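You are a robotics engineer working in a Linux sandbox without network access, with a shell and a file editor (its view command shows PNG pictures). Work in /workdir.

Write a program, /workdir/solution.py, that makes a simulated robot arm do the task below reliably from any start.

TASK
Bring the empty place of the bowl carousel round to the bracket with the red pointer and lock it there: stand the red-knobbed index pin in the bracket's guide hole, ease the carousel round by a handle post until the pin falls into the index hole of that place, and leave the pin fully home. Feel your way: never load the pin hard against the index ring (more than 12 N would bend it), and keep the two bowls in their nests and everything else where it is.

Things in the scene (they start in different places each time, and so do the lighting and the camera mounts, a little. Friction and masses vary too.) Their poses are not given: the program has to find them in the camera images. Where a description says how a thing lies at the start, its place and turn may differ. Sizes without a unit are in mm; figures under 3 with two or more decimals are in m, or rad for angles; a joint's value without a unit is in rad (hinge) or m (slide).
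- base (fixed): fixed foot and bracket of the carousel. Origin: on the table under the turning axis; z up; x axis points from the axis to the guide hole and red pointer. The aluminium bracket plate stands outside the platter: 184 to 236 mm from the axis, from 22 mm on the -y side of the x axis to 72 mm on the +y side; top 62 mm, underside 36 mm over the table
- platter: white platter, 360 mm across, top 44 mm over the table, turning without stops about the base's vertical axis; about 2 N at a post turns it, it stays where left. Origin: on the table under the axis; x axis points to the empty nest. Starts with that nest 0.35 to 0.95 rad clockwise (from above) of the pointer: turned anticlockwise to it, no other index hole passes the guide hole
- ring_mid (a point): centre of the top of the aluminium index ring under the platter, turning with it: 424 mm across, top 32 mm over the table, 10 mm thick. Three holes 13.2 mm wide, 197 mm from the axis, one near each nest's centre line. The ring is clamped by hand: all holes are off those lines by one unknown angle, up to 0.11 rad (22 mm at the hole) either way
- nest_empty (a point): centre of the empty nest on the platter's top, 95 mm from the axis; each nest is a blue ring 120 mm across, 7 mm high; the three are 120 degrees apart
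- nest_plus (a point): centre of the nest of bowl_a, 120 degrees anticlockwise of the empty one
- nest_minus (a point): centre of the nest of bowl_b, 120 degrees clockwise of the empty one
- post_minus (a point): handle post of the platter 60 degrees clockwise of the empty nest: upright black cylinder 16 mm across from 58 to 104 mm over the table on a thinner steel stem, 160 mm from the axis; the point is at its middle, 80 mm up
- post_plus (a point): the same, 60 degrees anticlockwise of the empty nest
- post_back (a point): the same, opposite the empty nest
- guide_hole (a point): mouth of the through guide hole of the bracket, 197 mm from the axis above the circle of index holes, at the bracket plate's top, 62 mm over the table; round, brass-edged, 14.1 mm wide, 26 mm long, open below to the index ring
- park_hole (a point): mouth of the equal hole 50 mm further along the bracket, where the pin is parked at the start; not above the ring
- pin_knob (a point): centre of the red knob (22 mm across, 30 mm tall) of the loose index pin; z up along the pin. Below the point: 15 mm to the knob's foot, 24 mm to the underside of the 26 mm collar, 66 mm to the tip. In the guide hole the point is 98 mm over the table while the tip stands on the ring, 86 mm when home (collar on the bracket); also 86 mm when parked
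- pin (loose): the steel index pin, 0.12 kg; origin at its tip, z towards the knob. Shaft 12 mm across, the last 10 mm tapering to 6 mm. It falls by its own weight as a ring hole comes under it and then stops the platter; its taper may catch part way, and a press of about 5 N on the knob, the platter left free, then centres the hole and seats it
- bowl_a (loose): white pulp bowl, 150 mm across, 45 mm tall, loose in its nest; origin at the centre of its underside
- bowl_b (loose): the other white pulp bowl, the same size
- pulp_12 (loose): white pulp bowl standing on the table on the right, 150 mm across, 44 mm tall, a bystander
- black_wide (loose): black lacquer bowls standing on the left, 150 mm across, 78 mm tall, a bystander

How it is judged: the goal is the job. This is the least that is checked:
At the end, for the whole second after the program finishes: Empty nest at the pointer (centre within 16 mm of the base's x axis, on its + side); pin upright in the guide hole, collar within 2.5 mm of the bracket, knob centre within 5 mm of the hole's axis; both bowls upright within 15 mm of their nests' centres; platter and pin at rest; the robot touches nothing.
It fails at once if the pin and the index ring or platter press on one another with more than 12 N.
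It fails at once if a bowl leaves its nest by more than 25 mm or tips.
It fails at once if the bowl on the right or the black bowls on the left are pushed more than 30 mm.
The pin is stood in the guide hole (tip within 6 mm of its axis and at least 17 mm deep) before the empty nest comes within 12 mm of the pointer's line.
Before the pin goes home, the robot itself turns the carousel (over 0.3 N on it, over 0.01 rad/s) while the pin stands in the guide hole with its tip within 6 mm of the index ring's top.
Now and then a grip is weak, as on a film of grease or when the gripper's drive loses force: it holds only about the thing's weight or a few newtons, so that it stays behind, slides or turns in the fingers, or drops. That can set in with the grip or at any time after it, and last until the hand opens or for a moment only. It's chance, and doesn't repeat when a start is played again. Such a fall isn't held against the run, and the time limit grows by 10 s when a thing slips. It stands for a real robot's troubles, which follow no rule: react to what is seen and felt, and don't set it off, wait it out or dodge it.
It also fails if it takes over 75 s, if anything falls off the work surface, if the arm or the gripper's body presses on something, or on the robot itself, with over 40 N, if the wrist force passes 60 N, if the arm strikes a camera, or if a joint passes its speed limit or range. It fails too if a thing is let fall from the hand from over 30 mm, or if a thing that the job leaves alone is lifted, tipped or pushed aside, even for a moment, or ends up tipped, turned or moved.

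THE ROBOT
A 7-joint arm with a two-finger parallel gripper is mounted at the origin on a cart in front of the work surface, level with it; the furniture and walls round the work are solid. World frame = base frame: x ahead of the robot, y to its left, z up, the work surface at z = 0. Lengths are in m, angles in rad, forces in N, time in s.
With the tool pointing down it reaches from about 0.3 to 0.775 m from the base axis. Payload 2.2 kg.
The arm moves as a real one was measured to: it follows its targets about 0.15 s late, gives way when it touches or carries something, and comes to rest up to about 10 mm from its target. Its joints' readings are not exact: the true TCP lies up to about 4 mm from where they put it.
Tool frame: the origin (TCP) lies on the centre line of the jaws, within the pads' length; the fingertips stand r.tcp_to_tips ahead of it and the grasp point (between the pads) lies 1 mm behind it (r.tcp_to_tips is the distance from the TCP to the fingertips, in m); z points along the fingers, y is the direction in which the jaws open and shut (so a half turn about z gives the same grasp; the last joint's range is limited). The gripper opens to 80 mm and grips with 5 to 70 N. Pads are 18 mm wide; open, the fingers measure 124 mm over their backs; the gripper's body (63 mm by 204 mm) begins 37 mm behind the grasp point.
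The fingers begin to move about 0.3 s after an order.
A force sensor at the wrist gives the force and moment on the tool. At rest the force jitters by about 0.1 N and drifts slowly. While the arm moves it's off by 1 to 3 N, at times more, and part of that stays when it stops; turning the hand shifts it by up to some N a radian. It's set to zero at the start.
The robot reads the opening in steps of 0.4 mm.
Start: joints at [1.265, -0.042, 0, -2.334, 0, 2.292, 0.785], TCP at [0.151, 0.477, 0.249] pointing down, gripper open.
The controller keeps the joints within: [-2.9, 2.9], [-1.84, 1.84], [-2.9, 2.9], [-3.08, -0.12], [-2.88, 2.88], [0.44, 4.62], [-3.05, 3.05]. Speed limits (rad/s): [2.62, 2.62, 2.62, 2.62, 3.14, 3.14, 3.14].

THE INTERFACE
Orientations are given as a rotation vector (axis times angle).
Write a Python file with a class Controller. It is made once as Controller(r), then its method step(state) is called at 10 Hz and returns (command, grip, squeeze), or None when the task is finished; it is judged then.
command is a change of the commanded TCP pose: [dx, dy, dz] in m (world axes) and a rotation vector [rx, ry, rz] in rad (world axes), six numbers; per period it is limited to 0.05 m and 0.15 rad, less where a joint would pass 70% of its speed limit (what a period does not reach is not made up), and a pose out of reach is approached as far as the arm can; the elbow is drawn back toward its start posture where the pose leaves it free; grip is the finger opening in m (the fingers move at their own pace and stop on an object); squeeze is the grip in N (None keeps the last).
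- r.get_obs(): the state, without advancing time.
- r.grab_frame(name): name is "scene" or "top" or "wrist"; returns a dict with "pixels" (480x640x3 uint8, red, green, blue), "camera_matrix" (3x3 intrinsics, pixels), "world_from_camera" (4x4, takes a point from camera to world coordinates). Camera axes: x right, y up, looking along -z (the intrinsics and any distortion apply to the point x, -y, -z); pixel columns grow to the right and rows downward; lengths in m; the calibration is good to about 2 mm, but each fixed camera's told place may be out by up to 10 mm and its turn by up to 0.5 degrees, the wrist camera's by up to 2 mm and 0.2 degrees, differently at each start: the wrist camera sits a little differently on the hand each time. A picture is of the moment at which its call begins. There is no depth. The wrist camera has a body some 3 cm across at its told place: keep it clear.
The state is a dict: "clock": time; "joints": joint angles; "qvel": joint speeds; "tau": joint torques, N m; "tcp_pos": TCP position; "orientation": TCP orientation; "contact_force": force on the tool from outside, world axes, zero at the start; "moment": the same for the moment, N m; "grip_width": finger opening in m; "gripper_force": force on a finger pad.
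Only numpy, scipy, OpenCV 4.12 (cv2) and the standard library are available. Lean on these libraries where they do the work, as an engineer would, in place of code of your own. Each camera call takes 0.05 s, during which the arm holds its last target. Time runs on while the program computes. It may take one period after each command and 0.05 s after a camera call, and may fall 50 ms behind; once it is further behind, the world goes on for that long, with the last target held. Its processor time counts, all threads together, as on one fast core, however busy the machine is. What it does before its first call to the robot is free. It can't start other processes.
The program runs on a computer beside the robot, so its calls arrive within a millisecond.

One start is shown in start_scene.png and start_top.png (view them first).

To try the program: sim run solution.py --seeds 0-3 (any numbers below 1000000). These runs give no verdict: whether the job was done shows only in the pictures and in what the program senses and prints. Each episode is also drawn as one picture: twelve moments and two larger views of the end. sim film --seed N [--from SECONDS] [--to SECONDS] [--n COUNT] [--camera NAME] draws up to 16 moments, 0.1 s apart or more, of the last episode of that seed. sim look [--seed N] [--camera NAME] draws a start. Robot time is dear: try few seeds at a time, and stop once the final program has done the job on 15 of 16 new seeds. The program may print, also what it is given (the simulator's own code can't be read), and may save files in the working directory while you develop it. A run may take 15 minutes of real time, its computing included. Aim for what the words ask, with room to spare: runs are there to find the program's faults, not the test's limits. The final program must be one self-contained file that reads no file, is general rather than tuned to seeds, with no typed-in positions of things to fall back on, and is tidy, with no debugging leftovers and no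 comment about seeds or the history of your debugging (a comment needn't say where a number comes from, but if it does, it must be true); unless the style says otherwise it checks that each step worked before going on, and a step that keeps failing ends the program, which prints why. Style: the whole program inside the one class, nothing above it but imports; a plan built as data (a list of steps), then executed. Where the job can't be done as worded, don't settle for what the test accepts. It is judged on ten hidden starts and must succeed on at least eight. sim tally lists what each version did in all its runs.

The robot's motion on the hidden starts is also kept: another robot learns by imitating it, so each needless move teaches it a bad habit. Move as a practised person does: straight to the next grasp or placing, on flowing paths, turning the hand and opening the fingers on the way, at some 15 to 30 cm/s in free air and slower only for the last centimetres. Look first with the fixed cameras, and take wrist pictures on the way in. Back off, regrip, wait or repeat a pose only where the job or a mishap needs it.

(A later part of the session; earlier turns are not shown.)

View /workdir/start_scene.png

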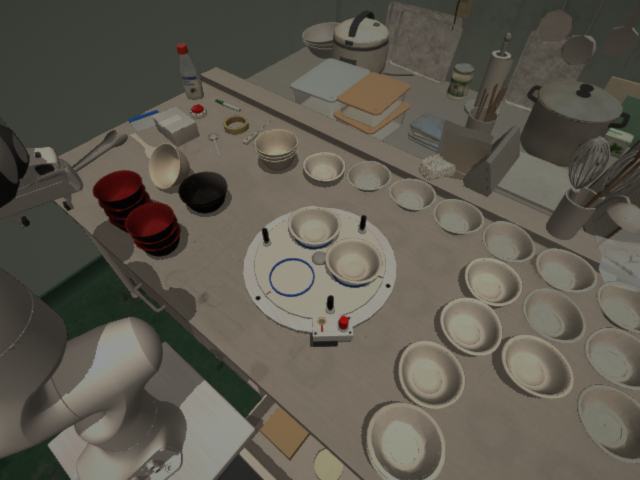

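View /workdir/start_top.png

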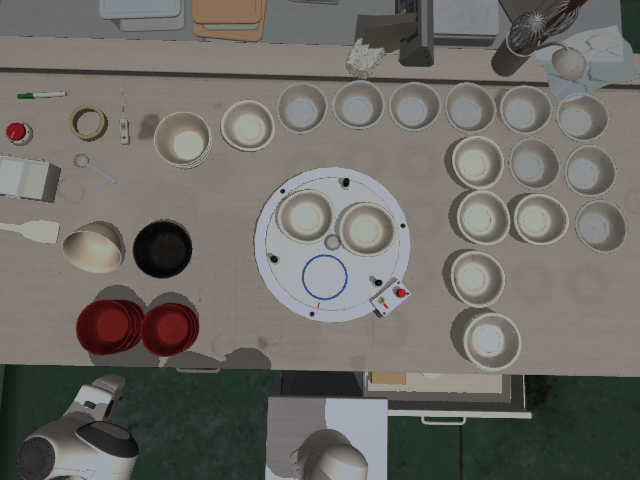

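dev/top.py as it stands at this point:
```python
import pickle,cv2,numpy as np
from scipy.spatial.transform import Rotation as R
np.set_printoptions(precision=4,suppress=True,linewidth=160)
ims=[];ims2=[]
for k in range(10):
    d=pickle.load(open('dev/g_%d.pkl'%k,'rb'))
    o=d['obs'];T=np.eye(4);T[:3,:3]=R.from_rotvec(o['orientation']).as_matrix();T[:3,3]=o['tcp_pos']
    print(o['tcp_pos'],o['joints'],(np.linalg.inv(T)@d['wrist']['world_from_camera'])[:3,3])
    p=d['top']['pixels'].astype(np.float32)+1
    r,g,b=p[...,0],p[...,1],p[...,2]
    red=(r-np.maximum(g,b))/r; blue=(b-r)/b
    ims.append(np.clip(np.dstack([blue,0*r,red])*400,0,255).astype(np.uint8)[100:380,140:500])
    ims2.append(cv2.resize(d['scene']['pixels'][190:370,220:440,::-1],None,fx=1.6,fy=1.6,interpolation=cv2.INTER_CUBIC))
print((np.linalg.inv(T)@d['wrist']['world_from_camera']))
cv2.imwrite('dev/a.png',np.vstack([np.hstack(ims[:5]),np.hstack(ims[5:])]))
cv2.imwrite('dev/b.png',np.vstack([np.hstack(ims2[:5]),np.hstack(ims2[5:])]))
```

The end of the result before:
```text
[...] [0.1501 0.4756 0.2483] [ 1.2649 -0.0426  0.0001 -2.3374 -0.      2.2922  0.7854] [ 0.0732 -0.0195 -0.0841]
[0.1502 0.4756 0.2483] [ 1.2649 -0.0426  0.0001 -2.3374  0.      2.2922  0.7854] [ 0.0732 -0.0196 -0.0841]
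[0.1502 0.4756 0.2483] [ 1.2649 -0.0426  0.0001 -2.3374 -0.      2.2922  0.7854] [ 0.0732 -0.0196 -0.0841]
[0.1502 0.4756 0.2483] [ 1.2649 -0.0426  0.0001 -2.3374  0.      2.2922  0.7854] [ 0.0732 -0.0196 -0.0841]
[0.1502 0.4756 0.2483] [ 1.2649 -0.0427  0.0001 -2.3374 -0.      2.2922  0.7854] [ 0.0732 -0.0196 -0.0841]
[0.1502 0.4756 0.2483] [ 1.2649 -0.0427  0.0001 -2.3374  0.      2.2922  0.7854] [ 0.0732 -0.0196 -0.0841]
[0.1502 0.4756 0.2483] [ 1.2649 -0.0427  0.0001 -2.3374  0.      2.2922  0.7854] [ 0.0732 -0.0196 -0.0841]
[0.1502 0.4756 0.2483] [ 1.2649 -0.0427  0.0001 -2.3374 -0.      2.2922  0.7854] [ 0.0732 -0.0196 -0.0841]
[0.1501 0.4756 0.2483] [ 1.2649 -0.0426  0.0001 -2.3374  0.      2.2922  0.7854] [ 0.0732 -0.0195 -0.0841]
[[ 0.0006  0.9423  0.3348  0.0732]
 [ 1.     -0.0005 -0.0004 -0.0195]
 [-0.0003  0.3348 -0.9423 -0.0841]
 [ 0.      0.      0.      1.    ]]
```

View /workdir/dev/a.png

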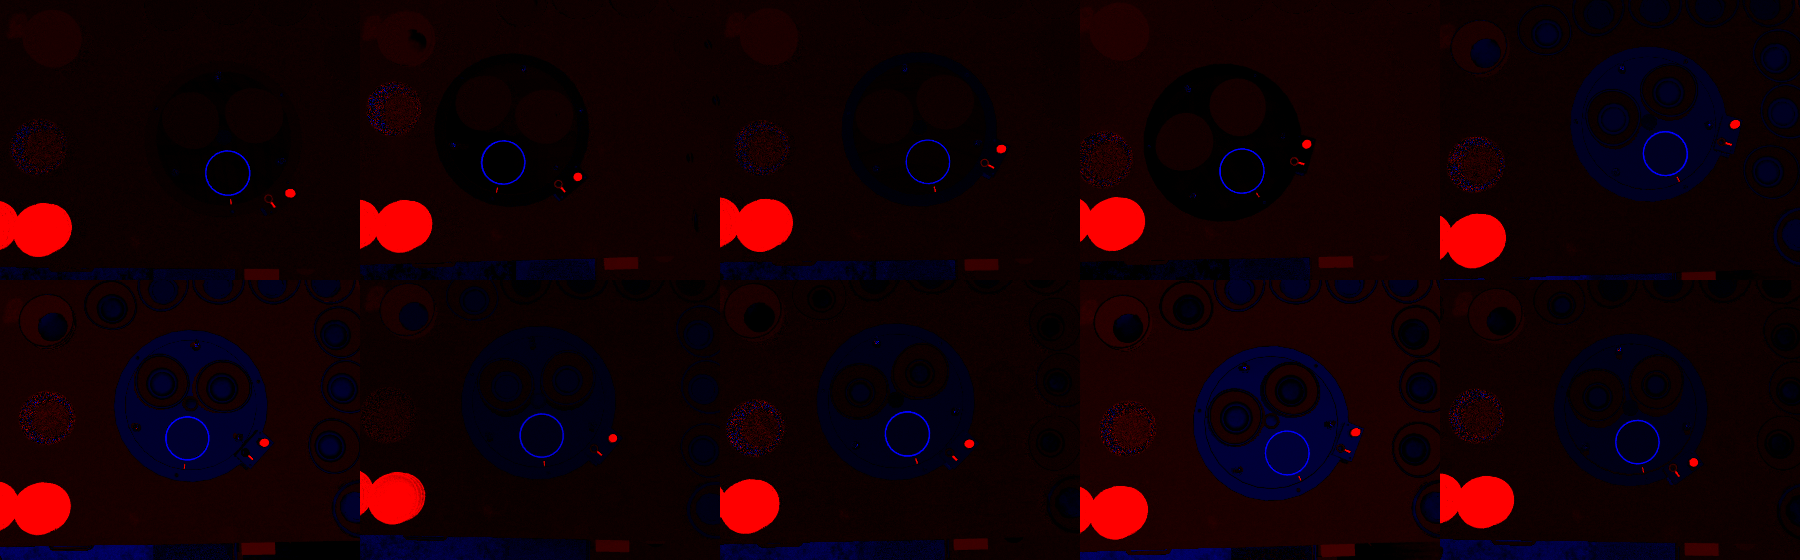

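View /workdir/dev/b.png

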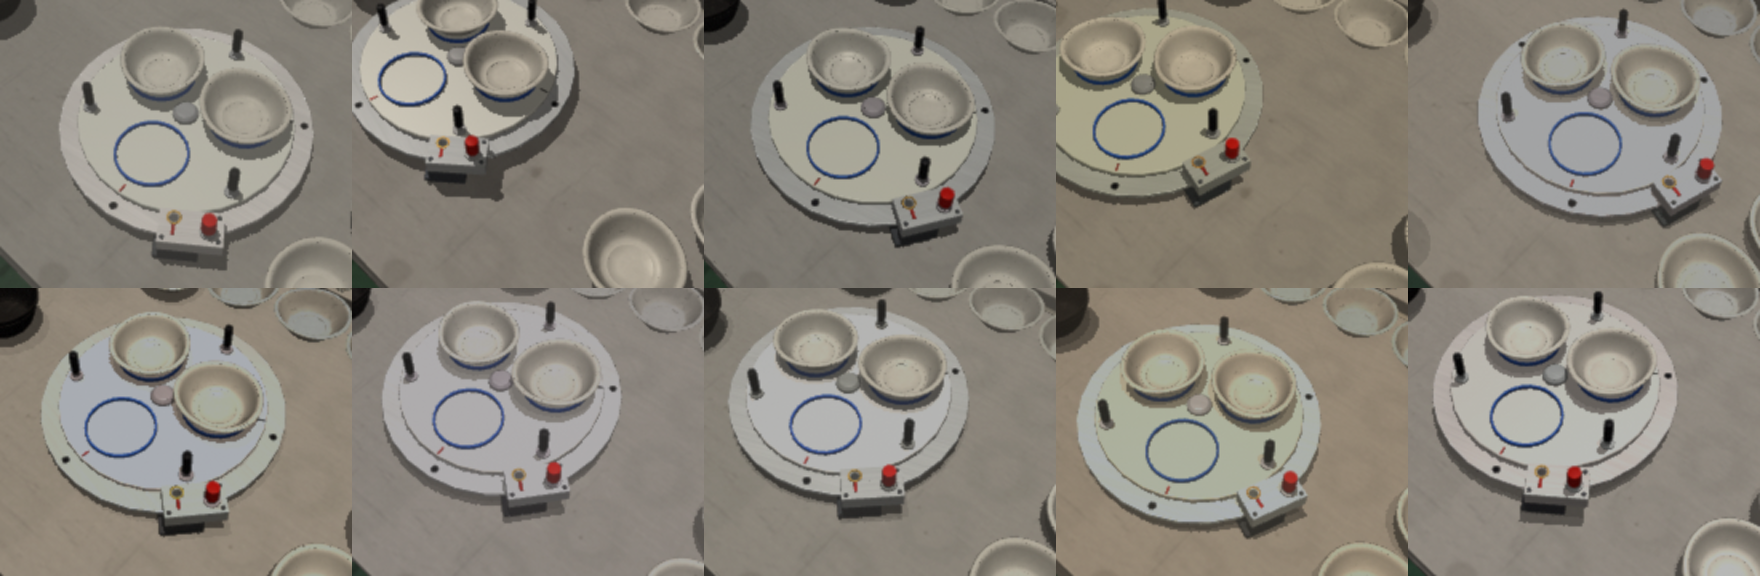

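```bash
cd /workdir; cat > dev/top.py <<'E'
import pickle,cv2,numpy as np
from scipy.spatial.transform import Rotation as R
from scipy.optimize import least_squares
np.set_printoptions(precision=4,suppress=True,linewidth=160)
def proj(f,P):
    T=f['world_from_camera'];c=(np.atleast_2d(P)-T[:3,3])@T[:3,:3]*[1,-1,-1]
    u=c@f['camera_matrix'].T;return u[:,:2]/u[:,2:]
def unproj(f,uv,z):
    T=f['world_from_camera'];uv=np.atleast_2d(uv)
    d=(np.c_[uv,np.ones(len(uv))]@np.linalg.inv(f['camera_matrix']).T*[1,-1,-1])@T[:3,:3].T
    return T[:3,3]+d*((z-T[2,3])/d[:,2:])
def blobs(m,w=None):
    n,l,st,c=cv2.connectedComponentsWithStats(m.astype(np.uint8))
    return [(st[i,4],c[i],l,i) for i in range(1,n)]
def pol(c,r,a,z): return np.array([c[0]+r*np.cos(a),c[1]+r*np.sin(a),z])
if __name__=='__main__':
  ims=[]
  for k in range(10):
    d=pickle.load(open('dev/g_%d.pkl'%k,'rb'));f=d['top']
    p=f['pixels'].astype(np.float32)
    r,g,b=p[...,0],p[...,1],p[...,2]
    red=(r-np.maximum(g,b))/(r+20); blue=(b-r)/(b+20)
    best=None
    for a,c,l,i in blobs(blue>0.28):
        if a<80: continue
        P=unproj(f,np.argwhere(l==i)[:,::-1],0.05)[:,:2]
        s=least_squares(lambda x:np.linalg.norm(P-x[:2],axis=1)-x[2],[*P.mean(0),0.058])
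        e=abs(s.x[2]-0.058)+np.std(s.fun)
        if best is None or e<best[0]: best=(e,s.x,a)
    N=best[1][:2]
    reds=[(a,c) for a,c,l,i in blobs(red>0.3) if np.linalg.norm(unproj(f,c,0.08)[0,:2]-N)<0.26 and a<200]
    reds.sort(key=lambda x:-x[0])
    K=unproj(f,reds[0][1],0.088)[0,:2]
    gray=p.mean(2); bg=cv2.morphologyEx(gray,cv2.MORPH_CLOSE,cv2.getStructuringElement(cv2.MORPH_ELLIPSE,(13,13)))
    dark=1-gray/(bg+1)
    D=np.array([c for a,c,l,i in blobs(dark>0.45) if 6<a<120])
    # coarse
    dd=np.linalg.norm(K-N);u=(K-N)/dd;x=(0.095**2-0.221**2+dd**2)/(2*dd);C=N+x*u+np.sqrt(max(0.095**2-x*x,0))*np.array([-u[1],u[0]])
    phi=np.arctan2(*(N-C)[::-1])
    def model(x):
        return np.array([pol(x,.16*x[4],x[2]+np.pi/3+j*2*np.pi/3,.083) for j in range(3)]+[pol(x,.197*x[4],x[2]+x[3]+j*2*np.pi/3,.032) for j in range(3)])
    x=np.array([*C,phi,0,1])
    for it in range(3):
        uv=proj(f,model(x));m=np.linalg.norm(uv[:,None]-D,axis=2);M=D[m.argmin(1)]
        s=least_squares(lambda x:np.r_[(proj(f,model(x))-M).ravel(),(pol(x,.095*x[4],x[2],0)[:2]-N)*800],x,loss='soft_l1',f_scale=.5);x=s.x
    Pp=[unproj(f,c,0.062)[0,:2] for a,c in reds[1:] if np.linalg.norm(unproj(f,c,0.062)[0,:2]-K)<0.075 and a>5][0]
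    th=np.arctan2(*(Pp-x[:2])[::-1]);Rm=np.array([[np.cos(th),np.sin(th)],[-np.sin(th),np.cos(th)]])
    print(k,best[1][2].round(4),x,'c0',(C-x[:2])*1e3,'th %.3f togo %.3f'%(th,(th-x[2])%(2*np.pi)),'K',Rm@(K-x[:2])/x[4],'P',Rm@(Pp-x[:2])/x[4],'res',np.abs(s.fun).max().round(2),[int(a) for a,c in reds])
    ims.append(np.clip(dark*300,0,255).astype(np.uint8)[100:380,140:500])
  cv2.imwrite('dev/a.png',np.vstack([np.hstack(ims[:5]),np.hstack(ims[5:])]))
E
python3 dev/top.py
```

```text
0 0.0578 [ 0.5707 -0.0546 -3.0437  0.0137  0.9985] c0 [0.2634 0.4976] th -2.527 togo 0.516 K [0.2151 0.0498] P [0.217 0.   ] res 1.54 [72, 13, 7]
1 0.058 [ 0.582   0.1289  2.8914 -0.0624  0.9884] c0 [ 1.5336 -0.0157] th -2.466 togo 0.926 K [0.2167 0.051 ] P [ 0.2176 -0.    ] res 54.93 [55, 11, 5]
2 0.0579 [ 0.5753 -0.0054 -2.909   0.0718  0.9994] c0 [ 0.005  -0.5169] th -2.091 togo 0.818 K [0.2157 0.0508] P [ 0.2175 -0.    ] res 0.48 [62, 11, 6]
3 0.0576 [ 0.5244  0.15   -2.5731  0.0088  0.9936] c0 [0.3133 0.957 ] th -1.867 togo 0.706 K [0.2156 0.0504] P [ 0.2164 -0.    ] res 1.01 [63, 11, 3, 1]
4 0.0573 [ 0.6092 -0.0357 -2.7107  0.0428  0.9903] c0 [0.3301 1.8598] th -1.889 togo 0.822 K [0.2155 0.0501] P [0.2173 0.    ] res 0.27 [69, 11, 7]
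5 0.0576 [ 0.5952  0.0176  3.0225 -0.101   0.9931] c0 [0.6509 0.5741] th -2.339 togo 0.922 K [0.2158 0.0507] P [0.2167 0.    ] res 0.18 [59, 12, 5]
6 0.0578 [ 0.5903  0.0439 -3.0186  0.0395  1.0012] c0 [ 0.1262 -0.7713] th -2.265 togo 0.754 K [0.2154 0.0511] P [0.2158 0.    ] res 0.22 [53, 11, 5]
7 0.0578 [ 0.5929  0.0365 -2.8258  0.0622  0.9976] c0 [ 0.5516 -0.8148] th -2.368 togo 0.458 K [0.2162 0.0499] P [0.2175 0.    ] res 0.36 [63, 13, 8]
8 0.0579 [ 0.5517  0.0071 -2.71   -0.0859  1.0016] c0 [ 0.0793 -0.3592] th -1.984 togo 0.726 K [0.2151 0.0507] P [0.217 0.   ] res 0.2 [60, 12, 6]
9 0.0578 [ 0.5897  0.0395 -2.9335  0.0212  0.997 ] c0 [ 0.7968 -0.7141] th -2.524 togo 0.409 K [0.2158 0.0506] P [0.2162 0.    ] res 1.28 [58, 13, 5]
```

```bash
cd /workdir; cat > dev/ex1.py <<'E'
import numpy as np, pickle
from scipy.spatial.transform import Rotation as R
class Controller:
    def __init__(s,r):
        s.r=r; s.st=r.get_obs(); s.cmd=np.array(s.st['tcp_pos']); s.Rc=R.from_rotvec(s.st['orientation'])
        s.log=[];s.fr=[];s.grip=.08;s.g=s.run();s.tag=''
        m=s.Rc.as_matrix(); s.ref=np.r_[s.cmd,np.arctan2(m[1,0],m[0,0])]
    def mv(s,to,T,pic=0,via=None):
        a=s.ref.copy();n=int(T*10)
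        for i in range(1,n+1):
            u=i/n;u=u*u*(3-2*u)
            s.ref=a+(to-a)*u if via is None else (1-u)**2*a+2*u*(1-u)*via+u*u*to
            if pic and i%pic==0:
                o=s.r.get_obs();s.fr.append((o,s.r.grab_frame('wrist')))
            yield
    def run(s):
        C=np.array([.5707,-.0546]);th=-2.527;ex=np.array([np.cos(th),np.sin(th)]);ey=np.array([-ex[1],ex[0]])
        K=C+.215*ex+.05*ey;yaw=th+np.pi
        s.grip=.05
        s.tag='go';yield from s.mv(np.r_[K,.135,yaw],3.2,2,np.r_[K+[.03,.05],.28,yaw])
        s.tag='hold';yield from s.mv(s.ref.copy(),1,5)
        s.tag='side';yield from s.mv(s.ref+np.r_[-.05*ey-.018*ex,.02,0],.8,4)
        yield from s.mv(s.ref.copy(),.8,8)
        s.tag='slow'
        s.grip=0
        a=s.ref.copy()
        for i in range(15): s.ref=s.ref+np.r_[.001*ey,0,0]; yield
        s.tag='back';yield from s.mv(np.r_[K,.13,yaw],.8)
        yield from s.mv(s.ref.copy(),.6,6)
        s.tag='press';f0=s.st['contact_force'][2]
        for i in range(45):
            s.ref=s.ref-[0,0,.001,0];yield
            if s.st['contact_force'][2]-f0>9:break
        yield from s.mv(s.ref.copy(),.6,6)
        s.tag='up';yield from s.mv(s.ref+[0,0,.04,0],.8)
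    def step(s,st):
        s.st=st
        try: next(s.g)
        except StopIteration:
            pickle.dump((s.log,s.fr),open('/workdir/dev/ex1.pkl','wb'));return None
        Rn=R.from_euler('z',s.ref[3])*R.from_euler('x',np.pi)
        c=np.r_[s.ref[:3]-s.cmd,(Rn*s.Rc.inv()).as_rotvec()];s.cmd=s.ref[:3].copy();s.Rc=Rn
        s.log.append((s.tag,st,s.ref.copy()))
        return c,s.grip,20
E
sim run dev/ex1.py --seeds 0; python3 -c "
import pickle,cv2,numpy as np
from scipy.spatial.transform import Rotation as R
np.set_printoptions(precision=1,suppress=True,linewidth=160)
log,fr=pickle.load(open('dev/ex1.pkl','rb'))
for t,s,r in log:
    Rn=R.from_euler('z',r[3])*R.from_euler('x',np.pi)
    print(t,'%.2f'%s['clock'],r[:3]*1e3,(s['tcp_pos']-r[:3])*1e3,np.degrees((R.from_rotvec(s['orientation'])*Rn.inv()).as_rotvec()),s['contact_force'],'%.1f'%(s['grip_width']*1e3))
ims=[f['pixels'][...,::-1] for o,f in fr][-12:]
cv2.imwrite('dev/a.png',np.vstack([np.hstack(ims[i:i+3]) for i in (0,3,6,9)]))
"
```

View /workdir/dev/a.png

```text
seed 0: ran (15.75 s)
  peaks (forces smoothed over 0.04 s; joint_speed as a share of its limit): {'wrist_N': 10.81, 'joint_speed': 0.29}
seed 0 drawn, picture: /workdir/pics/film_11_0.png
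1 run
go 0.00 [151.9 471.9 248.5] [-1.7  3.7 -0.2] [-0.1  0.   0.2] [0. 0. 0.] 80.5
go 0.10 [156.9 461.2 249. ] [-6.8 14.4 -0.7] [-0.1  0.   0.8] [-0.1 -0.1  0.1] 80.5
go 0.25 [165.  444.1 249.8] [-13.8  30.2  -2.5] [-0.3  0.1  1.7] [-0.4  0.3  0.2] 80.5
go 0.35 [175.6 421.3 250.7] [-21.2  49.1  -5.4] [-0.5  0.2  2.5] [-0.7  2.9  0.9] 78.2
go 0.50 [188.6 393.5 251.7] [-22.5  60.3  -8.4] [-0.9  0.5  2.4] [0.1 0.5 0.2] 64.6
go 0.60 [203.4 361.6 252.6] [-29.1  77.7  -8.3] [-1.   0.7  3.1] [-1.9  1.2 -0.1] 54.8
go 0.75 [219.6 326.4 253.4] [-27.6  79.6  -7.5] [-1.   0.9  3.1] [-1.6 -1.6  1. ] 50.3
go 0.85 [236.9 288.6 253.9] [-34.2  94.7  -6.4] [-0.9  0.9  3.9] [-0.6 -0.4  0.5] 49.9
go 1.00 [254.9 249.  253.9] [-29.7  90.3  -6. ] [-0.7  0.9  3.6] [ 1.4 -0.5 -1.4] 49.9
go 1.10 [273.1 208.4 253.5] [-35.7 103.3  -4.7] [-0.5  0.9  4.4] [-0.5  1.2 -0.4] 49.9
go 1.25 [291.2 167.5 252.4] [-30.   93.1  -3.4] [-0.4  1.   3.8] [ 0.8 -0.8 -0.2] 49.9
go 1.35 [308.9 127.  250.7] [-35.6 103.6  -1. ] [-0.2  0.9  4.4] [-1.2  2.7 -2.3] 49.9
go 1.50 [326.   87.4 248.2] [-29.6  89.6   1. ] [-0.   0.8  3.7] [ 2.1 -0.2 -0.2] 49.9
go 1.60 [342.   49.3 244.9] [-34.1  97.8   4. ] [0.2 0.6 4.1] [0.1 2.4 0.8] 49.9
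go 1.75 [356.9  13.2 240.7] [-29.5  81.5   5.6] [0.4 0.5 3.3] [ 1.6 -0.7 -0.3] 49.9
go 1.85 [370.4 -20.7 235.8] [-35.4  87.2   8.8] [0.5 0.6 3.6] [ 1.6  0.3 -1.1] 49.9
go 2.00 [382.5 -51.9 230.1] [-34.2  71.8  14.1] [1.  0.5 2.8] [ 1.4 -2.4  0.7] 49.9
go 2.10 [393.1 -80.3 223.7] [-36.4  76.4  19.2] [1.4 0.2 2.9] [0.3 0.4 1.7] 49.9
go 2.25 [ 402.  -105.8  216.7] [-30.6  61.4  20.1] [ 1.2 -0.2  2.2] [ 1.9 -1.9  1.2] 49.9
go 2.35 [ 409.4 -128.2  209.1] [-29.9  62.2  22.4] [ 0.6 -0.2  2.4] [ 1.1  0.2 -0.3] 49.9
go 2.50 [ 415.4 -147.7  201. ] [-23.9  48.6  21.6] [ 0.2 -0.1  1.8] [ 0.5 -1.8 -0.4] 49.9
go 2.60 [ 419.8 -164.2  192.8] [-22.2  49.   24. ] [ 0.2 -0.   1.8] [ 0.7 -1.1  0. ] 49.9
go 2.75 [ 423.  -178.   184.3] [-17.3  37.6  22.6] [0.3 0.1 1.1] [ 1.9 -0.3 -1.5] 49.9
go 2.85 [ 425.1 -189.3  176. ] [-15.2  36.8  24.5] [0.3 0.2 1. ] [ 1.7 -1.4  0.8] 49.9
go 3.00 [ 426.2 -198.2  167.9] [-11.5  27.7  22. ] [0.3 0.3 0.5] [ 0.5 -3.   0.4] 49.9
go 3.10 [ 426.6 -205.1  160.3] [-9.8 25.3 23. ] [0.3 0.4 0.3] [2.2 0.6 0.5] 49.9
go 3.25 [ 426.4 -210.3  153.3] [-8.  17.5 19.7] [ 0.3  0.5 -0.1] [ 1.3 -1.6  0.2] 49.9
go 3.35 [ 425.8 -214.   147.1] [-6.5 16.  19.9] [ 0.2  0.6 -0.2] [ 1.1 -1.6  0.4] 49.9
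go 3.50 [ 425.2 -216.6  142.1] [-5.5 11.8 15.6] [ 0.2  0.7 -0.3] [ 1.7 -0.5 -0.9] 49.9
go 3.60 [ 424.5 -218.2  138.2] [-4.9 10.3 14.3] [ 0.2  0.8 -0.4] [ 0.8 -0.5 -0.9] 49.9
go 3.75 [ 424.  -219.1  135.8] [-5.1  7.5  9.7] [ 0.2  0.9 -0.5] [ 1.3 -0.8 -0.7] 49.9
go 3.85 [ 423.9 -219.4  135. ] [-5.1  6.3  7.3] [ 0.1  0.9 -0.5] [ 1.7 -0.8  0. ] 49.9
hold 4.00 [ 423.9 -219.4  135. ] [-5.5  5.   3.6] [ 0.1  0.9 -0.4] [ 0.6 -0.3 -0.5] 49.9
hold 4.10 [ 423.9 -219.4  135. ] [-5.4  4.6  2.6] [ 0.1  0.9 -0.5] [ 1.2 -0.9 -0.1] 49.9
hold 4.20 [ 423.9 -219.4  135. ] [-5.   4.7  2.2] [ 0.2  0.9 -0.5] [ 1.4 -0.6  0.3] 49.9
hold 4.30 [ 423.9 -219.4  135. ] [-4.7  4.8  2. ] [ 0.3  0.8 -0.5] [ 1.4 -0.6  0.2] 49.9
hold 4.40 [ 423.9 -219.4  135. ] [-4.4  4.8  1.7] [ 0.4  0.7 -0.5] [ 0.9 -0.5  0.1] 49.9
hold 4.55 [ 423.9 -219.4  135. ] [-4.1  4.9  1.3] [ 0.6  0.7 -0.6] [ 1.5 -0.4  0.1] 49.9
hold 4.65 [ 423.9 -219.4  135. ] [-4.   4.9  1.1] [ 0.7  0.6 -0.6] [ 1.5 -0.5 -0.1] 49.9
hold 4.75 [ 423.9 -219.4  135. ] [-3.7  5.1  0.9] [ 0.7  0.6 -0.6] [ 1.2 -1.   0.4] 49.9
hold 4.85 [ 423.9 -219.4  135. ] [-3.5  5.2  0.7] [ 0.8  0.5 -0.6] [ 1.3 -1.  -0.2] 49.9
hold 4.95 [ 423.9 -219.4  135. ] [-3.3  5.3  0.5] [ 0.9  0.5 -0.6] [ 1.4 -0.5 -0.1] 49.9
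side 5.10 [ 423.3 -217.2  135.9] [-2.5  3.  -0.6] [ 1.   0.4 -0.6] [ 1.1 -0.7 -0.3] 49.9
side 5.20 [ 421.7 -211.4  138.1] [-0.9 -2.8 -3. ] [ 1.   0.4 -0.6] [ 1.1 -1.  -0.4] 49.9
side 5.30 [ 419.4 -203.2  141.3] [  1.6 -10.4  -6.5] [ 1.   0.5 -0.3] [ 1.5 -1.1 -0.3] 49.9
side 5.40 [ 416.8 -193.8  145. ] [  5.1 -17.6 -10.5] [1.  0.6 0.1] [ 0.5 -0.5 -0.9] 49.9
side 5.55 [ 414.2 -184.4  148.7] [  9.3 -18.8 -13.6] [0.8 0.8 0.4] [ 1.5 -0.4  0.9] 49.9
side 5.65 [ 412.  -176.2  151.9] [ 11.  -20.6 -15.1] [0.7 0.8 0.4] [ 0.8 -0.9  0.4] 49.9
side 5.75 [ 410.4 -170.4  154.1] [ 11.  -17.9 -14.3] [0.7 0.7 0.5] [ 1.6 -1.6  0.3] 49.9
side 5.85 [ 409.7 -168.2  155. ] [  9.7 -10.7 -11.3] [0.7 0.5 0.5] [ 1.6 -0.9 -0.3] 49.9
side 6.00 [ 409.7 -168.2  155. ] [ 6.5 -0.5 -5.9] [0.7 0.1 0.5] [2.1 0.6 0.9] 49.9
side 6.10 [ 409.7 -168.2  155. ] [ 4.6  1.5 -4. ] [ 0.7 -0.   0.4] [1.3 0.1 0.5] 49.9
side 6.20 [ 409.7 -168.2  155. ] [ 3.5  1.6 -3.5] [ 0.7 -0.1  0.4] [ 1.2 -0.5  0.3] 49.9
side 6.30 [ 409.7 -168.2  155. ] [ 3.1  1.4 -3.6] [ 0.7 -0.   0.3] [ 1.1 -0.9 -0.1] 49.9
side 6.40 [ 409.7 -168.2  155. ] [ 3.   1.4 -3.6] [ 0.7 -0.   0.3] [ 1.2 -0.7 -0.2] 49.9
side 6.50 [ 409.7 -168.2  155. ] [ 3.1  1.5 -3.6] [ 0.7 -0.   0.3] [ 1.3 -0.4 -0.1] 49.9
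side 6.60 [ 409.7 -168.2  155. ] [ 3.1  1.6 -3.6] [ 0.7 -0.   0.3] [ 1.4 -0.7  0. ] 49.9
side 6.70 [ 409.7 -168.2  155. ] [ 3.1  1.6 -3.6] [ 0.7 -0.   0.3] [ 1.4 -0.6  0. ] 49.9
slow 6.85 [ 410.3 -169.   155. ] [ 2.5  2.4 -3.6] [ 0.7 -0.   0.3] [ 1.6 -0.7  0.1] 49.9
slow 6.95 [ 410.9 -169.8  155. ] [ 1.9  3.2 -3.6] [ 0.7 -0.   0.3] [ 1.2 -0.4  0.1] 49.9
slow 7.05 [ 411.5 -170.6  155. ] [ 1.3  3.8 -3.7] [ 0.7 -0.   0.3] [ 1.4 -0.8  0.1] 49.9
slow 7.15 [ 412.1 -171.5  155. ] [ 0.5  4.2 -3.6] [ 0.7 -0.1  0.2] [ 1.3 -0.4  0.1] 49.9
slow 7.25 [ 412.6 -172.3  155. ] [-0.3  4.5 -3.7] [ 0.7 -0.1  0.1] [ 1.1 -0.5 -0.4] 43.8
slow 7.35 [ 413.2 -173.1  155. ] [-1.   4.8 -3.7] [ 0.7 -0.1  0.1] [ 1.7 -0.3  0.3] 34.4
slow 7.45 [ 413.8 -173.9  155. ] [-1.6  5.1 -3.5] [ 0.7 -0.1  0. ] [ 1.3 -0.4  0.1] 24.2
slow 7.55 [ 414.4 -174.7  155. ] [-1.8  5.3 -3.1] [ 0.7 -0.1 -0.1] [ 1.6 -0.5  0.1] 14.4
slow 7.65 [ 414.9 -175.5  155. ] [-1.9  5.4 -2.6] [ 0.7 -0.2 -0.1] [ 1.1 -0.8 -0. ] 4.5
slow 7.75 [ 415.5 -176.4  155. ] [-2.   5.5 -2.1] [ 0.7 -0.3 -0.2] [ 1.  -0.4 -0.1] 0.4
slow 7.85 [ 416.1 -177.2  155. ] [-2.2  5.6 -1.7] [ 0.6 -0.4 -0.2] [ 1.5 -0.6 -0. ] 0.4
slow 7.95 [ 416.7 -178.   155. ] [-2.4  5.8 -1.2] [ 0.6 -0.4 -0.3] [ 1.3 -0.4  0.1] 0.4
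slow 8.05 [ 417.2 -178.8  155. ] [-2.6  5.9 -0.8] [ 0.6 -0.5 -0.4] [ 1.3 -0.2 -0.4] 0.4
slow 8.15 [ 417.8 -179.6  155. ] [-2.8  6.  -0.3] [ 0.6 -0.6 -0.4] [ 1.  -0.6  0.1] 0.4
slow 8.25 [ 418.4 -180.5  155. ] [-3.   6.2  0.2] [ 0.5 -0.6 -0.5] [ 1.4 -0.9  0.3] 0.4
back 8.35 [ 418.6 -182.1  153.9] [-2.8  7.2  1.7] [ 0.5 -0.7 -0.5] [ 0.8 -1.1  0.6] 0.4
back 8.45 [ 419.3 -186.5  151.1] [-3.  10.9  5. ] [ 0.5 -0.8 -0.6] [ 1.  -0.5  0.4] 0.4
back 8.55 [ 420.1 -192.8  147.1] [-3.9 16.2  9.2] [ 0.5 -0.8 -0.7] [ 1.3 -0.5 -0. ] 0.4
back 8.65 [ 421.1 -199.9  142.5] [-5.3 20.9 12.9] [ 0.5 -0.7 -1. ] [ 1.3 -1.5 -0.5] 0.4
back 8.75 [ 422.1 -207.1  137.9] [-7.  23.3 15.1] [ 0.5 -0.5 -1.1] [ 2.  -0.1  0.5] 0.4
back 8.85 [ 423.  -213.3  133.9] [-8.3 22.9 15.4] [ 0.5 -0.1 -1.1] [ 0.4 -0.1 -0.8] 0.4
back 8.95 [ 423.6 -217.8  131.1] [-8.8 19.8 13.7] [ 0.5  0.2 -1.1] [-0.4 -1.5 -0.4] 0.4
back 9.05 [ 423.9 -219.4  130. ] [-8.2 14.3 10.1] [ 0.4  0.4 -1.1] [ 0.6 -1.7  0.2] 0.4
back 9.15 [ 423.9 -219.4  130. ] [-7.2  8.4  5.8] [ 0.3  0.6 -1. ] [ 1.8 -1.1  0.1] 0.4
back 9.25 [ 423.9 -219.4  130. ] [-6.3  4.8  2.9] [ 0.3  0.7 -0.9] [ 1.3 -1.1 -0. ] 0.4
back 9.35 [ 423.9 -219.4  130. ] [-5.3  4.   1.7] [ 0.3  0.8 -0.9] [ 1.6 -0.9 -0.2] 0.4
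back 9.45 [ 423.9 -219.4  130. ] [-4.5  4.5  1.8] [ 0.3  0.7 -0.8] [ 1.4 -0.6  0.1] 0.4
back 9.55 [ 423.9 -219.4  130. ] [-4.2  4.8  1.9] [ 0.3  0.7 -0.7] [ 1.4 -0.6 -0. ] 0.4
back 9.65 [ 423.9 -219.4  130. ] [-4.2  4.8  1.9] [ 0.4  0.7 -0.8] [ 1.4 -1.   0.1] 0.4
press 9.80 [ 423.9 -219.4  129. ] [-4.3  4.7  2.9] [ 0.4  0.7 -0.8] [ 1.3 -0.6 -0.1] 0.4
press 9.90 [ 423.9 -219.4  128. ] [-4.3  4.7  3.8] [ 0.4  0.7 -0.8] [ 1.1 -0.6 -0.2] 0.4
press 10.00 [ 423.9 -219.4  127. ] [-4.3  4.8  4.8] [ 0.4  0.7 -0.8] [ 1.4 -0.8 -0.1] 0.4
press 10.10 [ 423.9 -219.4  126. ] [-4.3  4.9  5.6] [ 0.5  0.7 -0.8] [ 1.3 -0.9  0.2] 0.4
press 10.20 [ 423.9 -219.4  125. ] [-4.4  4.9  5.9] [ 0.5  0.7 -0.8] [ 1.2 -0.6 -0.1] 0.4
press 10.30 [ 423.9 -219.4  124. ] [-4.5  5.   5.9] [ 0.5  0.7 -0.8] [ 1.4 -1.   0.3] 0.4
press 10.40 [ 423.9 -219.4  123. ] [-4.5  5.   5.7] [ 0.5  0.7 -0.8] [ 1.  -0.5  0.2] 0.4
press 10.50 [ 423.9 -219.4  122. ] [-4.5  5.   5.6] [ 0.5  0.7 -0.8] [ 1.5 -0.6  0.4] 0.4
press 10.60 [ 423.9 -219.4  121. ] [-4.5  5.   5.6] [ 0.5  0.7 -0.8] [ 1.7 -0.7  0.4] 0.4
press 10.70 [ 423.9 -219.4  120. ] [-4.4  5.   5.6] [ 0.5  0.7 -0.8] [ 1.8 -0.8  0.4] 0.4
press 10.80 [ 423.9 -219.4  119. ] [-4.4  5.   5.7] [ 0.5  0.7 -0.8] [ 0.9 -1.   0.1] 0.4
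press 10.90 [ 423.9 -219.4  118. ] [-4.4  5.   5.7] [ 0.5  0.7 -0.8] [ 1.5 -0.7  0.3] 0.4
press 11.00 [ 423.9 -219.4  117. ] [-4.4  5.   5.7] [ 0.5  0.7 -0.8] [ 1.6 -0.7 -0.3] 0.4
press 11.10 [ 423.9 -219.4  116. ] [-4.4  5.   5.7] [ 0.5  0.7 -0.8] [ 1.3 -1.2 -0.1] 0.4
press 11.20 [ 423.9 -219.4  115. ] [-4.4  5.   5.7] [ 0.6  0.7 -0.8] [ 1.1 -0.4 -0.2] 0.4
press 11.30 [ 423.9 -219.4  114. ] [-4.4  5.   5.7] [ 0.6  0.7 -0.8] [ 1.  -1.   0.2] 0.4
press 11.40 [ 423.9 -219.4  113. ] [-4.4  5.   5.7] [ 0.6  0.7 -0.8] [ 1.1 -0.9  0.1] 0.4
press 11.50 [ 423.9 -219.4  112. ] [-4.4  5.   5.7] [ 0.6  0.7 -0.8] [ 1.2 -0.6 -0.7] 0.4
press 11.60 [ 423.9 -219.4  111. ] [-4.4  5.   5.8] [ 0.6  0.7 -0.8] [ 1.1 -0.6  0. ] 0.4
press 11.70 [ 423.9 -219.4  110. ] [-4.4  5.   5.8] [ 0.6  0.7 -0.8] [ 1.2 -0.9 -0. ] 0.4
press 11.80 [ 423.9 -219.4  109. ] [-4.4  5.1  5.8] [ 0.6  0.7 -0.8] [ 1.4 -0.6  0.3] 0.4
press 11.90 [ 423.9 -219.4  108. ] [-4.4  5.1  5.8] [ 0.6  0.7 -0.8] [ 1.6 -0.9 -0.1] 0.4
press 12.00 [ 423.9 -219.4  107. ] [-4.5  5.1  5.8] [ 0.6  0.7 -0.8] [ 1.5 -0.9 -0.1] 0.4
press 12.10 [ 423.9 -219.4  106. ] [-4.5  5.1  5.8] [ 0.6  0.7 -0.8] [ 1.3 -0.8 -0.3] 0.4
press 12.20 [ 423.9 -219.4  105. ] [-4.5  5.1  5.8] [ 0.6  0.7 -0.8] [ 1.5 -0.9  0.4] 0.4
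press 12.30 [ 423.9 -219.4  104. ] [-4.2  5.   6.6] [ 0.6  0.6 -0.8] [ 0.6 -0.2  2. ] 0.4
press 12.40 [ 423.9 -219.4  103. ] [-4.1  4.9  7.6] [ 0.6  0.6 -0.8] [ 0.5 -0.1  2.8] 0.4
press 12.50 [ 423.9 -219.4  102. ] [-3.9  4.9  8.6] [ 0.5  0.5 -0.8] [ 0.7 -0.1  3.8] 0.4
press 12.60 [ 423.9 -219.4  101. ] [-3.8  4.8  9.5] [ 0.5  0.5 -0.8] [0.6 0.  5.2] 0.4
press 12.70 [ 423.9 -219.4  100. ] [-3.7  4.7 10.5] [ 0.5  0.5 -0.8] [0.1 0.  6. ] 0.4
press 12.80 [ 423.9 -219.4   99. ] [-3.5  4.7 11.5] [ 0.5  0.4 -0.9] [-0.4  0.5  7.9] 0.4
press 12.90 [ 423.9 -219.4   98. ] [-3.5  4.6 12.5] [ 0.5  0.4 -0.9] [-0.4  0.6  8.1] 0.4
press 13.00 [ 423.9 -219.4   98. ] [-3.4  4.6 12.4] [ 0.5  0.4 -0.9] [-0.7  0.4  9.2] 0.4
press 13.10 [ 423.9 -219.4   98. ] [-3.4  4.6 12.4] [ 0.5  0.4 -0.9] [-1.   0.7  9.7] 0.4
press 13.20 [ 423.9 -219.4   98. ] [-3.4  4.6 12.4] [ 0.5  0.4 -0.9] [-1.   0.8 10.3] 0.4
press 13.30 [ 423.9 -219.4   98. ] [-3.4  4.6 12.4] [ 0.5  0.4 -0.9] [-1.2  0.5  9.8] 0.4
press 13.40 [ 423.9 -219.4   98. ] [-3.4  4.6 12.4] [ 0.6  0.3 -0.9] [-1.3  0.7 10.4] 0.4
press 13.50 [ 423.9 -219.4   98. ] [-3.4  4.6 12.4] [ 0.6  0.3 -0.9] [-1.2  0.7 10.4] 0.4
up 13.65 [ 423.9 -219.4   99.7] [-3.4  4.6 10.7] [ 0.6  0.3 -0.9] [-1.2  0.9 10.2] 0.4
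up 13.75 [ 423.9 -219.4  104.2] [-3.4  4.6  6.2] [ 0.6  0.3 -0.9] [-1.5  0.7 10.4] 0.4
up 13.85 [ 423.9 -219.4  110.7] [-3.3  4.6 -0.2] [ 0.6  0.3 -0.9] [-1.2  0.7 10.4] 0.4
up 13.95 [ 423.9 -219.4  118. ] [-3.2  4.5 -7.4] [ 0.6  0.3 -0.9] [-1.4  0.6  7.1] 0.4
up 14.05 [ 423.9 -219.4  125.3] [ -2.8   4.4 -14.5] [ 0.6  0.3 -0.9] [-0.6  0.5  2.3] 0.4
up 14.15 [ 423.9 -219.4  131.7] [ -1.    3.6 -19.6] [ 0.5  0.1 -0.9] [ 1.   0.4 -0.4] 0.4
up 14.25 [ 423.9 -219.4  136.3] [  2.1   2.2 -20.3] [ 0.2 -0.4 -0.9] [ 1.6 -1.  -0.5] 0.4
up 14.35 [ 423.9 -219.4  138. ] [  4.1   1.3 -15.9] [ 0.1 -0.9 -0.9] [ 1.6 -0.8 -0. ] 0.4
```

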